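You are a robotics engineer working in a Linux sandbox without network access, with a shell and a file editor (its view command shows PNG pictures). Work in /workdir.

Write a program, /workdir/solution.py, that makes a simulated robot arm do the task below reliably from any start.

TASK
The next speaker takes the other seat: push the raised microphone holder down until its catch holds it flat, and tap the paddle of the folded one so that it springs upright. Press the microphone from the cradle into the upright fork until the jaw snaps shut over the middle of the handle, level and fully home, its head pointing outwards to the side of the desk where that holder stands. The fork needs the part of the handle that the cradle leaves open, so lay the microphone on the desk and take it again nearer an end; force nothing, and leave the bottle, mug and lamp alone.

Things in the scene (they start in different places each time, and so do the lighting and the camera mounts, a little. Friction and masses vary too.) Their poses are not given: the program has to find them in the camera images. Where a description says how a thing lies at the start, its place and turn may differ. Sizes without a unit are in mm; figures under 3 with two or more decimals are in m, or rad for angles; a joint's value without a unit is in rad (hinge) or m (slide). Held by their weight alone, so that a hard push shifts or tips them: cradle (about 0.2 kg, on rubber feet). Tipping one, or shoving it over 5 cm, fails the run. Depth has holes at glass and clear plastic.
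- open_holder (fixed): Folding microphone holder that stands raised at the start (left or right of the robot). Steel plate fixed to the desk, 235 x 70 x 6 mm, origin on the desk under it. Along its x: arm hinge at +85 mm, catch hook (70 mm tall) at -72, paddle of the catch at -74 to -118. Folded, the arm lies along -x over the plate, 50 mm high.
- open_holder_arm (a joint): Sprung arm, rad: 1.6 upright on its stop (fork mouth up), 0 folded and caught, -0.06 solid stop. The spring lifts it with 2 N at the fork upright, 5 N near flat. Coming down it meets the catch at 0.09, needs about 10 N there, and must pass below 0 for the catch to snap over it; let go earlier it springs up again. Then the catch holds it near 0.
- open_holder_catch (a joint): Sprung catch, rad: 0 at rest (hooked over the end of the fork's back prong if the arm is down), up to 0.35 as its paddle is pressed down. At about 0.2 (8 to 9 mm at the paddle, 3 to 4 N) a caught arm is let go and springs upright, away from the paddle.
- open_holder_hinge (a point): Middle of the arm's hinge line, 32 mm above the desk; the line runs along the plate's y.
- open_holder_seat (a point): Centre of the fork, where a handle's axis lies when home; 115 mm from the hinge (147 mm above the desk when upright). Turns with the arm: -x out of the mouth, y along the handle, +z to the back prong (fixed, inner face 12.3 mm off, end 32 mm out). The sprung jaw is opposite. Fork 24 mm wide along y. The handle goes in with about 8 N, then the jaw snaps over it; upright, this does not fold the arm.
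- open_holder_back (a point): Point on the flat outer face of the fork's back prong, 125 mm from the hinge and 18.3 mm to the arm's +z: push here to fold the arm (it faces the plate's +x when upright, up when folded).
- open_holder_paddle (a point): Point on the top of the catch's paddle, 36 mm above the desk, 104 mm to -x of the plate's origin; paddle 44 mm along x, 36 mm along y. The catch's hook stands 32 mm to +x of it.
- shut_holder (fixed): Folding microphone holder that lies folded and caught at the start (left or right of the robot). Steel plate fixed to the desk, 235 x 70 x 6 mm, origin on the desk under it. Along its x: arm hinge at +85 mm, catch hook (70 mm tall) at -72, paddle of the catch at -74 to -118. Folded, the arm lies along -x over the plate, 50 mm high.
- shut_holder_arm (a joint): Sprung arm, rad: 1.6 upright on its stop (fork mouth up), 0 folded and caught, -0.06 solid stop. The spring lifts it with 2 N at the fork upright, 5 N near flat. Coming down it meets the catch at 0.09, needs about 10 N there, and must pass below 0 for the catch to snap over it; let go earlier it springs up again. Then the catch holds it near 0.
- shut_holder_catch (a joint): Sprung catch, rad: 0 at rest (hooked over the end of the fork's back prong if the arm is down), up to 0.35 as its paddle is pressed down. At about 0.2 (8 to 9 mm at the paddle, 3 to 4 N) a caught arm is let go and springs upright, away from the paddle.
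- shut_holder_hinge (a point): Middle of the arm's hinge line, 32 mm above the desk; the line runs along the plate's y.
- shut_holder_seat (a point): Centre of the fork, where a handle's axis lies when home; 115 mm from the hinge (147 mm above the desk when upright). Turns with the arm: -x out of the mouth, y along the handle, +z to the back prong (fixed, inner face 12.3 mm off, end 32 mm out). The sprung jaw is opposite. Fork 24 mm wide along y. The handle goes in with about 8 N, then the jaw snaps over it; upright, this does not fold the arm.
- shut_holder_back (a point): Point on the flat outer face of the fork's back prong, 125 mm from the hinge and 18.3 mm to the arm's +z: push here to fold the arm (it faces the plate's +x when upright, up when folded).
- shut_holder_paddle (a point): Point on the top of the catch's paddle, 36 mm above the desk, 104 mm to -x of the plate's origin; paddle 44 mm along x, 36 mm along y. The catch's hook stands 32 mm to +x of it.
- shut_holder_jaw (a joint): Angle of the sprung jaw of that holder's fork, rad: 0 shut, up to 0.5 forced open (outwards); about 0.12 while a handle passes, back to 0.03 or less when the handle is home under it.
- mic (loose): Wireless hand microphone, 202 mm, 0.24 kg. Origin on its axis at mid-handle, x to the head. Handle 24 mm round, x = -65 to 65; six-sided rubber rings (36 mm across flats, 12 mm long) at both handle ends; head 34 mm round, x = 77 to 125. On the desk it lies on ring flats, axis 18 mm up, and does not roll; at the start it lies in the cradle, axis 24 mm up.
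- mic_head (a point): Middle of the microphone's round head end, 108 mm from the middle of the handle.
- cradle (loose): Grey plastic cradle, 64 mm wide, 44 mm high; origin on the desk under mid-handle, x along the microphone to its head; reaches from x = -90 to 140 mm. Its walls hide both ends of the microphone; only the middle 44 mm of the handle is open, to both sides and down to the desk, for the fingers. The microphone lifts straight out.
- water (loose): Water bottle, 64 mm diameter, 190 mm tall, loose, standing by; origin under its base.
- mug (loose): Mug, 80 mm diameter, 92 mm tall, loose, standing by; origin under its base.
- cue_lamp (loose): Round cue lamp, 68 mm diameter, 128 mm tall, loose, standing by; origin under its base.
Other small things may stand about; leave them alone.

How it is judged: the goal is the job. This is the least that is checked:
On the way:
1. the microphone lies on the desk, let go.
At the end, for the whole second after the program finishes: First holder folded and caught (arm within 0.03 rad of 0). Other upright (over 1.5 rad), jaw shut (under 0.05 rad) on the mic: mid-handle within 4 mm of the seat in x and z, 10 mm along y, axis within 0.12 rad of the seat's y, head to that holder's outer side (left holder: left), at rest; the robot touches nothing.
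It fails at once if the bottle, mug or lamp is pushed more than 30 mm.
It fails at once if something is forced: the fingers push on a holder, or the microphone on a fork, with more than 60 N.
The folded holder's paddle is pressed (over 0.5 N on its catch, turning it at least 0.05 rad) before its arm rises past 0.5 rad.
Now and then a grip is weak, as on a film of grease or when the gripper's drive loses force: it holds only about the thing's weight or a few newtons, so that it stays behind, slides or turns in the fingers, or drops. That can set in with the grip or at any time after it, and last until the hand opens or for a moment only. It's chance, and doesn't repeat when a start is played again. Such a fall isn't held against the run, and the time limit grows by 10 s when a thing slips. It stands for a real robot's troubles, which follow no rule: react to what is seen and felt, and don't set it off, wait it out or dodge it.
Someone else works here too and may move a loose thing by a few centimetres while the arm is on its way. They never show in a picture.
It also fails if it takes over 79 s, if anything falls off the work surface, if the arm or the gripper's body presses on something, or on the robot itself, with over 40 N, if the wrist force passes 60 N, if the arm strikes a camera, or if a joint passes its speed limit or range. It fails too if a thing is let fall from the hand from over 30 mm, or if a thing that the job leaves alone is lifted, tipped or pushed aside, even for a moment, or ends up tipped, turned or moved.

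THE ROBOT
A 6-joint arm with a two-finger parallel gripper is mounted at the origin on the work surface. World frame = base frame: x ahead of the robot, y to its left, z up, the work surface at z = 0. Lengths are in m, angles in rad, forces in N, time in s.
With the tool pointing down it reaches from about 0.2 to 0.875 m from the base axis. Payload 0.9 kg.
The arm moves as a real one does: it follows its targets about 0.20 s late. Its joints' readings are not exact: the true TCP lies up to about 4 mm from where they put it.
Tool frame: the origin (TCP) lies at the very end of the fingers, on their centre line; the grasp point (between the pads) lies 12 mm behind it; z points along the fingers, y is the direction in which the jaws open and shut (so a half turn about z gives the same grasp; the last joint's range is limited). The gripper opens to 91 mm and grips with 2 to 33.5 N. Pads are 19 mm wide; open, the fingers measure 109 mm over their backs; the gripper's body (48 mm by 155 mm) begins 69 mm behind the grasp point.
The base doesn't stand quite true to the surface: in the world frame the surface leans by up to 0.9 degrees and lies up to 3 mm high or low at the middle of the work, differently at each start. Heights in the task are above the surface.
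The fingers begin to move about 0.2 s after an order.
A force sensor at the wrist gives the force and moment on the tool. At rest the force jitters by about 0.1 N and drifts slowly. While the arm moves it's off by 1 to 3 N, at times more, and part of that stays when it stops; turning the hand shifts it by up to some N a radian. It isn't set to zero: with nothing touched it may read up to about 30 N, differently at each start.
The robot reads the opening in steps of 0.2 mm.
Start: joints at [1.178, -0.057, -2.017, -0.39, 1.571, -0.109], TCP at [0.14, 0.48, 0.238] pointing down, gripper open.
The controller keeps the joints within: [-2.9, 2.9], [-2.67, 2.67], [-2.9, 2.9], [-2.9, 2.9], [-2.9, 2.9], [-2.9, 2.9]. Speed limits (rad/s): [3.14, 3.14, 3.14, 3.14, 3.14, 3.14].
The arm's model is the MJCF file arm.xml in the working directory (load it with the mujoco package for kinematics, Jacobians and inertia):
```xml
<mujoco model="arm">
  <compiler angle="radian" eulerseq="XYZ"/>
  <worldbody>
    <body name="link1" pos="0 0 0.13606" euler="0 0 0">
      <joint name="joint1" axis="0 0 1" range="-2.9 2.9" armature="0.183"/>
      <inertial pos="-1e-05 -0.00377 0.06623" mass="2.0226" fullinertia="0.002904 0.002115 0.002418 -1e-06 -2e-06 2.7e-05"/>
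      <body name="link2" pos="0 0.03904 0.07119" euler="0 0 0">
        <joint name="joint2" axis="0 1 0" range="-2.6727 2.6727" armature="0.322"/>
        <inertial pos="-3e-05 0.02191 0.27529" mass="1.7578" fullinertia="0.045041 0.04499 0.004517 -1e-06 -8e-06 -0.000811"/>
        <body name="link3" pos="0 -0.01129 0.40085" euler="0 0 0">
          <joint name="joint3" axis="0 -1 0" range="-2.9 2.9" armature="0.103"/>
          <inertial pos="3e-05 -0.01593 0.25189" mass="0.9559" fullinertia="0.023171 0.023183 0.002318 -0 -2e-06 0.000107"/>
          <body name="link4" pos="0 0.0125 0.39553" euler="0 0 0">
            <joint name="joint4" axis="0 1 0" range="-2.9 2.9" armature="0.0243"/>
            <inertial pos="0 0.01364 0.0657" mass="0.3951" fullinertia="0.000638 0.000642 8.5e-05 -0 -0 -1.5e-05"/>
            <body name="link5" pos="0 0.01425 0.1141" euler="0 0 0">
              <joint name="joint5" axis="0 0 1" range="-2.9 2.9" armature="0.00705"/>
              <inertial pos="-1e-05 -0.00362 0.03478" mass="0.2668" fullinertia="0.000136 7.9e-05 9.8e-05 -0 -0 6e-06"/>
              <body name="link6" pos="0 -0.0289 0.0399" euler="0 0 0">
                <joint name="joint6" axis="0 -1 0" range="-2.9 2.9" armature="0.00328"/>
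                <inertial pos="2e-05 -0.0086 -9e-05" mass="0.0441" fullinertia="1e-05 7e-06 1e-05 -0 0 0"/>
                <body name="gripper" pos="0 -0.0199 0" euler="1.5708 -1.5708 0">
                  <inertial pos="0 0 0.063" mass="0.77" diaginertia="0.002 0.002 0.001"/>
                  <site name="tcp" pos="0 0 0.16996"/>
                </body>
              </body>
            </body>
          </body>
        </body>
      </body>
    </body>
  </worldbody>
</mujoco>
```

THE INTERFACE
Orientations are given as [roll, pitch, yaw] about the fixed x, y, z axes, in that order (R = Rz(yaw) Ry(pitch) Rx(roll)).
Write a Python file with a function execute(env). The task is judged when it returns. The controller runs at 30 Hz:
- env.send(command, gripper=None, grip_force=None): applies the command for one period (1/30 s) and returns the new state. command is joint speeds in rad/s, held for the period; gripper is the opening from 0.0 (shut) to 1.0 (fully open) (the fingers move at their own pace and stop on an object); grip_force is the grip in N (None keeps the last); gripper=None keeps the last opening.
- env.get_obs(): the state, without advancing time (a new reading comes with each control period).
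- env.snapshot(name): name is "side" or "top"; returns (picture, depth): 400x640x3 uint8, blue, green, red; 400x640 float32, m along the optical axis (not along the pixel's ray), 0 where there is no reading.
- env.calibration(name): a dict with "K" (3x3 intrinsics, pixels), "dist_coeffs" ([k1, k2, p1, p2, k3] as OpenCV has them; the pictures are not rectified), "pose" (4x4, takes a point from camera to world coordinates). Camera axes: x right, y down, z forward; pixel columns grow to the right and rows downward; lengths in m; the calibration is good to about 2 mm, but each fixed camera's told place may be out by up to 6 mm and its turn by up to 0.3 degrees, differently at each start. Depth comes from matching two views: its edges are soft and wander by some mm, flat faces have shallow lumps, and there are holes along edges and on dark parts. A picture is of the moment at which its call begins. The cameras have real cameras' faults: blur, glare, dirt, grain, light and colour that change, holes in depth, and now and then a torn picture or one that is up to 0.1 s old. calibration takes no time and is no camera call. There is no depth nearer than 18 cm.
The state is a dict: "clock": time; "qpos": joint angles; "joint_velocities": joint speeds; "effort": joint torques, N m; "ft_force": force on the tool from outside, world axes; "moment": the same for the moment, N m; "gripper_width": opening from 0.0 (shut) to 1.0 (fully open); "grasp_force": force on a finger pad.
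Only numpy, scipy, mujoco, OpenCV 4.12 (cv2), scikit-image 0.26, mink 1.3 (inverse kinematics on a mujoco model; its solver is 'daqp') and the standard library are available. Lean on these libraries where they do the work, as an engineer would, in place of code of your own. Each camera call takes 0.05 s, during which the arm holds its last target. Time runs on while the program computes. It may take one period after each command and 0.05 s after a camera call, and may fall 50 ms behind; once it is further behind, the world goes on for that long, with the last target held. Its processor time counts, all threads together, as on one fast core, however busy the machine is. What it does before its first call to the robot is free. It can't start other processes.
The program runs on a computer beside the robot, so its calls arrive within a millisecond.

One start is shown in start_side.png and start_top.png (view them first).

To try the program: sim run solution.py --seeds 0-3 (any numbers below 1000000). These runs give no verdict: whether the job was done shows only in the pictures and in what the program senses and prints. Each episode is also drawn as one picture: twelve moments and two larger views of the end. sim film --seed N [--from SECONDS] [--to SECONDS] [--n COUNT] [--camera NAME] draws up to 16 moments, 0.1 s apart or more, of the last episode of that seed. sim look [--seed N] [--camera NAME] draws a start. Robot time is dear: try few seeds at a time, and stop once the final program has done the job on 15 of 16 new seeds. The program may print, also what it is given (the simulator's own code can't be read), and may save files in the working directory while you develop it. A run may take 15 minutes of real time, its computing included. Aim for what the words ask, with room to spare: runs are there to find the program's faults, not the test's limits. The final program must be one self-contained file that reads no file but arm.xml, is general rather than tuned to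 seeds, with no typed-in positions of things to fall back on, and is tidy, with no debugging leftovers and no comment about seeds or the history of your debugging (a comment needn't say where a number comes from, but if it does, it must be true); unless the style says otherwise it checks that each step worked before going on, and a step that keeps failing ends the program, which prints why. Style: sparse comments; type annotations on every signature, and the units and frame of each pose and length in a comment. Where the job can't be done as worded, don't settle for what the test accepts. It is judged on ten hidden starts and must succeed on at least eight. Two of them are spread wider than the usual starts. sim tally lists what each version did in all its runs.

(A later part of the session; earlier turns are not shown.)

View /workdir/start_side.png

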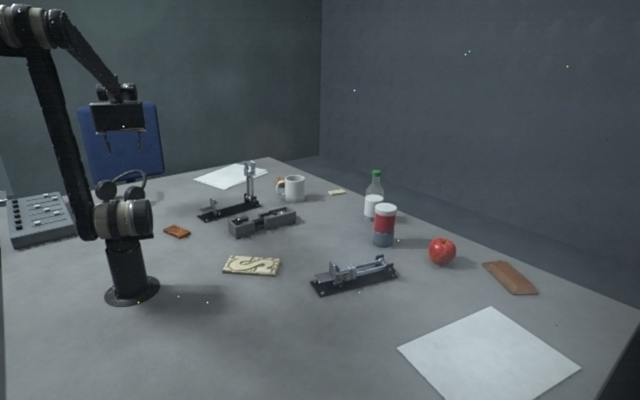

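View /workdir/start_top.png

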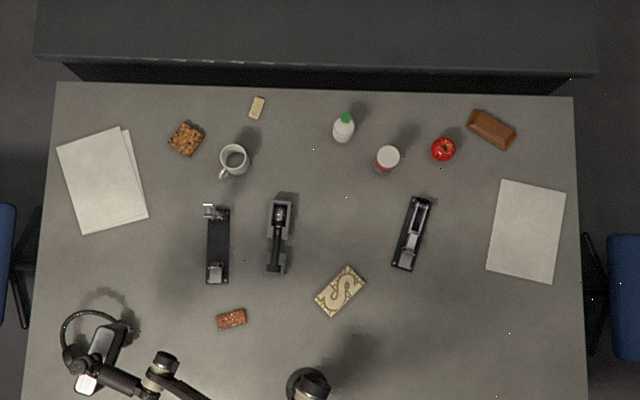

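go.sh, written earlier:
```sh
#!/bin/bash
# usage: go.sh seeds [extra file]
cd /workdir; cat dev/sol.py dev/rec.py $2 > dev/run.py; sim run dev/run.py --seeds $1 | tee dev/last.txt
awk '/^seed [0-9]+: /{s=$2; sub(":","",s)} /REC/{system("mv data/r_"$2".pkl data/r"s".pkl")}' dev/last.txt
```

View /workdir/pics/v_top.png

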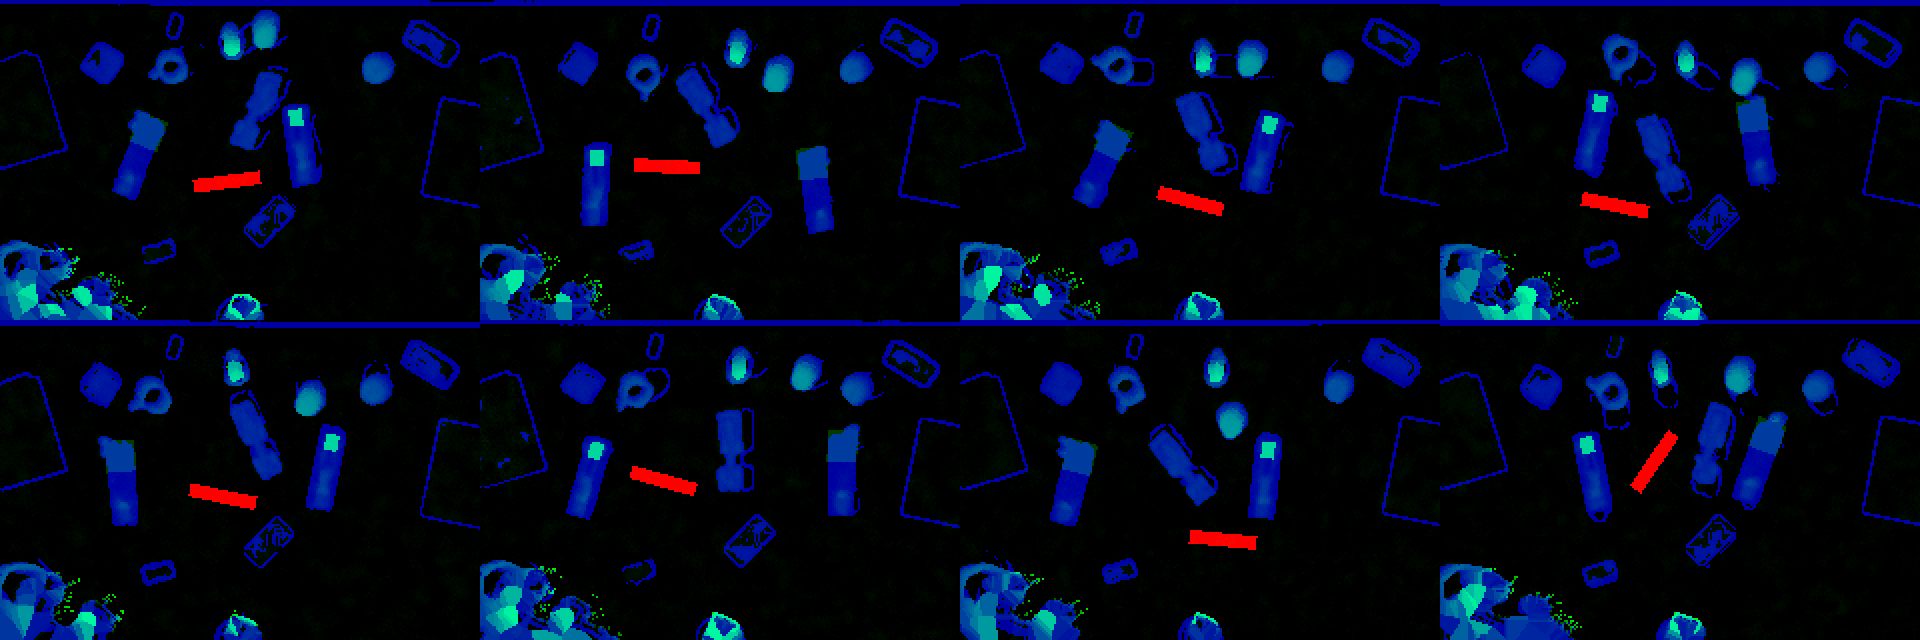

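```bash
cd /workdir; dev/go.sh 1-2
```

```text
seed 1: stopped at 47.25 s: the program stopped with an error, or used up its computing time (47.25 s, 0.58 s of it while the program computed)
  peaks (forces smoothed over 0.04 s; joint_speed as a share of its limit): {'wrist_N': 25.71, 'joint_speed': 0.62}
  printed:
    Traceback (most recent call last):
      File "/workdir/dev/run.py", line 787, in execute
        _pk.dump(_D,open(f'data/r_{h}.pkl','wb'))
        ~~~~~~~~^^^^^^^^^^^^^^^^^^^^^^^^^^^^^^^^^
    OSError: [Errno 27] File too large
    0.0 raised holder [0.23, -0.28, -0.3] [ 0.381  -0.2906  0.1353]
    0.0 folded holder [0.39, -0.06, -0.32] [ 0.398  0.37  -0.05 ]
    0.0 cradle [0.61, 0.22, -0.08] [0.609  0.0314 0.5536]
    0.0 fold
    4.6 error mm [6.9941 0.9519 0.    ]
    8.0 stop 0.0499 [-0.1198 -0.043   0.4387] 0.0
    8.1 error mm [0.     0.     5.9492]
    8.1 paddle
    11.4 error mm [ 0.      0.     -0.8629]
    12.7 feel
    16.1 error mm [-0.639   0.0307 -0.    ]
    18.7 error mm [ -0.5492 -10.9749  -0.    ]
    19.0 spot (np.float64(0.05706361854616138), np.float64(0.07200000000000001), array([0.456 , 0.132 , 1.5208]))
    19.0 take
    21.5 gone 0.0168 782 714
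    23.0 gone 0.0237 782 591
    23.8 gripped 0.0232 [-0.5959 -0.1345  0.3479] [-0.0007  0.0026 -0.0011  0.0025]
    24.7 lifted 0.0232 [ 0.1706  0.3054 -1.9688]
    24.7 lay
    28.1 laid 0.0041 0.0049
    30.2 find
    30.2 microphone [0.12, 0.4, -0.12] [0.4594 0.1266 1.5135]
    30.2 take
    32.3 gone 0.0047 251 212
    33.9 gone 0.0109 251 183
    34.7 gripped 0.0232 [-2.04    0.4767  3.2677] [-0.0009  0.0002 -0.001   0.0003]
    35.5 lifted 0.0232 [ 0.2982 -0.0441 -1.722 ]
    35.5 insert
    38.0 down
    42.1 home 0.1319 [0.4878 0.3955 0.134  1.5208] [0.4892 0.3972 0.1319 1.5183]
    43.2 tug [0.4849 0.3966 0.1336 1.5229] [ 1.9414  1.3796 -3.262 ]
    47.0 check
    47.0 seated 0.5646 [ 0.0012 -0.0049  0.    ] 0.003
    done: the microphone is in the upright holder
    REC 76c13b
seed 2: stopped at 47.68 s: the program stopped with an error, or used up its computing time (47.68 s, 0.64 s of it while the program computed)
  peaks (forces smoothed over 0.04 s; joint_speed as a share of its limit): {'wrist_N': 24.01, 'joint_speed': 0.64}
  printed:
    Traceback (most recent call last):
      File "/workdir/dev/run.py", line 787, in execute
        _pk.dump(_D,open(f'data/r_{h}.pkl','wb'))
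        ~~~~~~~~^^^^^^^^^^^^^^^^^^^^^^^^^^^^^^^^^
    OSError: [Errno 27] File too large
    0.0 raised holder [0.24, -0.24, -0.36] [ 0.455   0.295  -0.4441]
    0.0 folded holder [0.59, 0.01, -0.41] [ 0.4994 -0.1894 -0.2668]
    0.0 cradle [0.69, 0.05, 0.05] [ 0.5384 -0.0186  0.4363]
    0.0 fold
    4.0 error mm [ 1.5135 -0.7201  0.    ]
    8.5 stop 0.0391 [ 0.7657 -0.5348  0.1112] 0.0
    8.6 error mm [ 0.     0.    -4.916]
    8.6 paddle
    11.4 error mm [0.     0.     1.2529]
    12.7 feel
    15.9 error mm [ 1.3483 -0.3679  0.    ]
    18.8 error mm [1.1663 4.2672 0.    ]
    19.1 spot (np.float64(0.05348054252037657), np.float64(0.06997142273814361), array([ 0.36  ,  0.048 , -1.8376]))
    19.1 take
    21.3 gone 0.0025 922 804
    22.9 gone 0.0084 922 715
    23.7 gripped 0.0232 [0.1825 0.0768 0.3806] [-0.0006  0.0001 -0.0009  0.0001]
    24.6 lifted 0.0232 [ 0.4633 -0.4883 -1.387 ]
    24.6 lay
    28.4 laid 0.0051 0.0051
    30.5 find
    30.5 microphone [0.56, 0.24, -0.19] [ 0.3686  0.0586 -1.8346]
    30.5 take
    32.7 gone 0.0126 352 318
    34.2 gone 0.0 352 307
    35.0 gripped 0.0232 [ 0.6552  0.5864 -0.3533] [-0.0008 -0.     -0.0009 -0.004 ]
    35.9 lifted 0.0232 [ 0.3974  0.3825 -1.405 ]
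    35.9 insert
    38.6 down
    42.6 home 0.1326 [ 0.5768 -0.2416  0.1341 -1.8376] [ 0.5776 -0.2444  0.1326 -1.8367]
    43.7 tug [ 0.574  -0.2431  0.1344 -1.84  ] [ 1.8222 -0.7084 -3.1023]
    47.4 check
    47.4 seated 0.6329 [0.003  0.0056 0.    ] 0.006
    done: the microphone is in the upright holder
    REC 5a8c07
seed 1 drawn, picture: /workdir/pics/film_11_1.png
seed 2 drawn, picture: /workdir/pics/film_11_2.png
2 run
```

View /workdir/pics/film_11_1.png

```bash
cd /workdir; ls -la data
```

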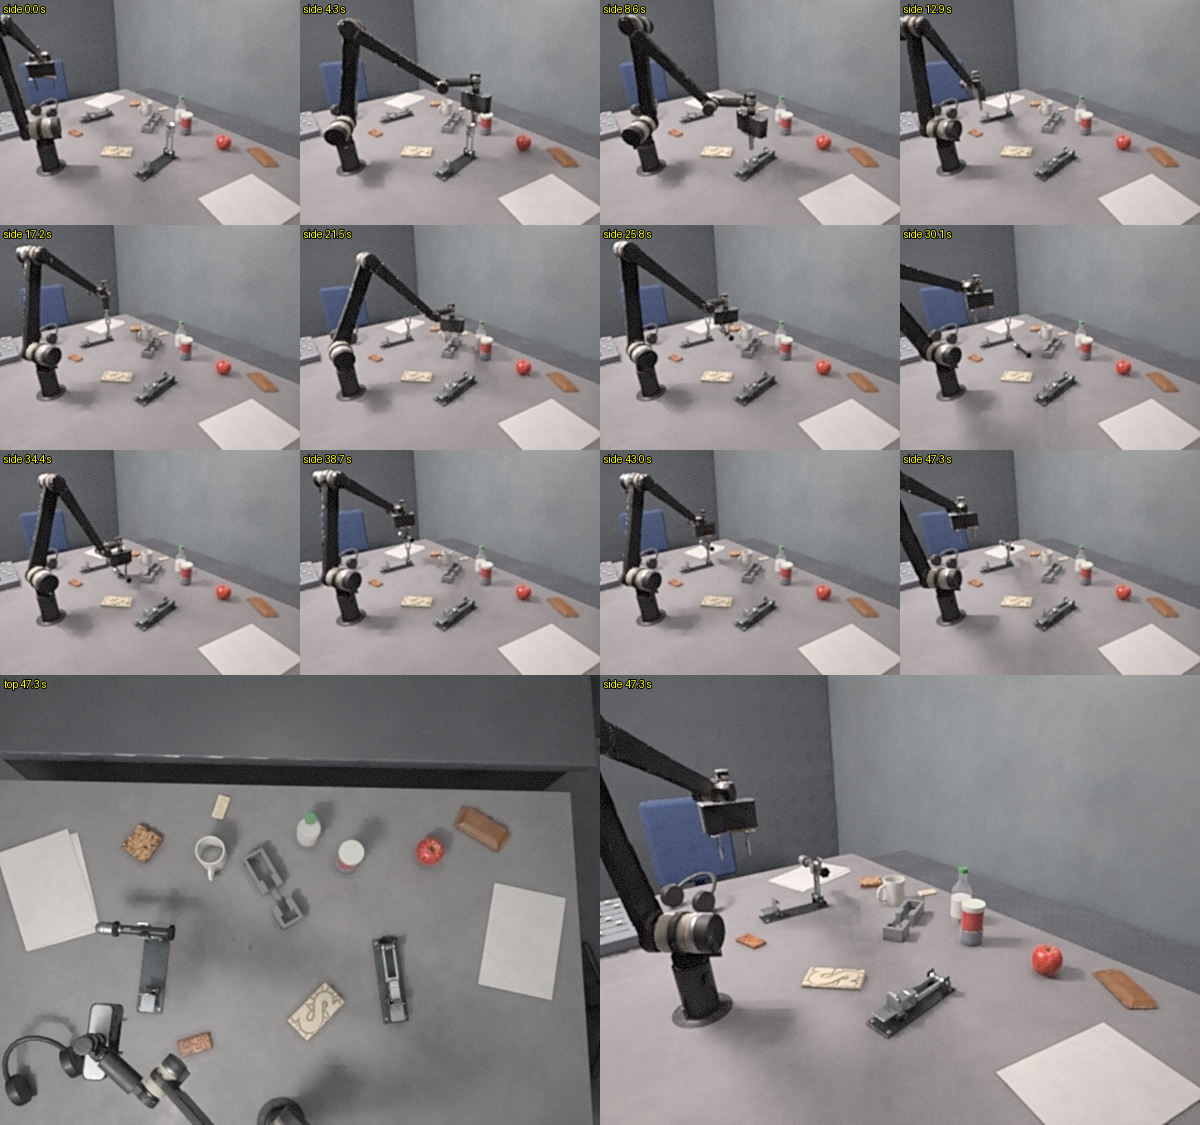

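```text
total 288776
drwxr-xr-x 2 agent agent     4096 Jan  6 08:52 .
drwxr-xr-x 5 agent agent     4096 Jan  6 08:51 ..
-rw-r--r-- 1 agent agent 18085291 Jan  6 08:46 e1.pkl
-rw-r--r-- 1 agent agent 67108864 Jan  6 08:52 r1.pkl
-rw-r--r-- 1 agent agent 67108864 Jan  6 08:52 r2.pkl
-rw-r--r-- 1 agent agent 17922366 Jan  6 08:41 s0.pkl
-rw-r--r-- 1 agent agent 17922366 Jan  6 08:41 s1.pkl
-rw-r--r-- 1 agent agent 17922366 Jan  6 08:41 s2.pkl
-rw-r--r-- 1 agent agent 17922366 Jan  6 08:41 s3.pkl
-rw-r--r-- 1 agent agent 17922366 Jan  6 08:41 s4.pkl
-rw-r--r-- 1 agent agent 17922366 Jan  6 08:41 s5.pkl
-rw-r--r-- 1 agent agent 17922366 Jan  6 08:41 s6.pkl
-rw-r--r-- 1 agent agent 17922366 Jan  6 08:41 s7.pkl
```

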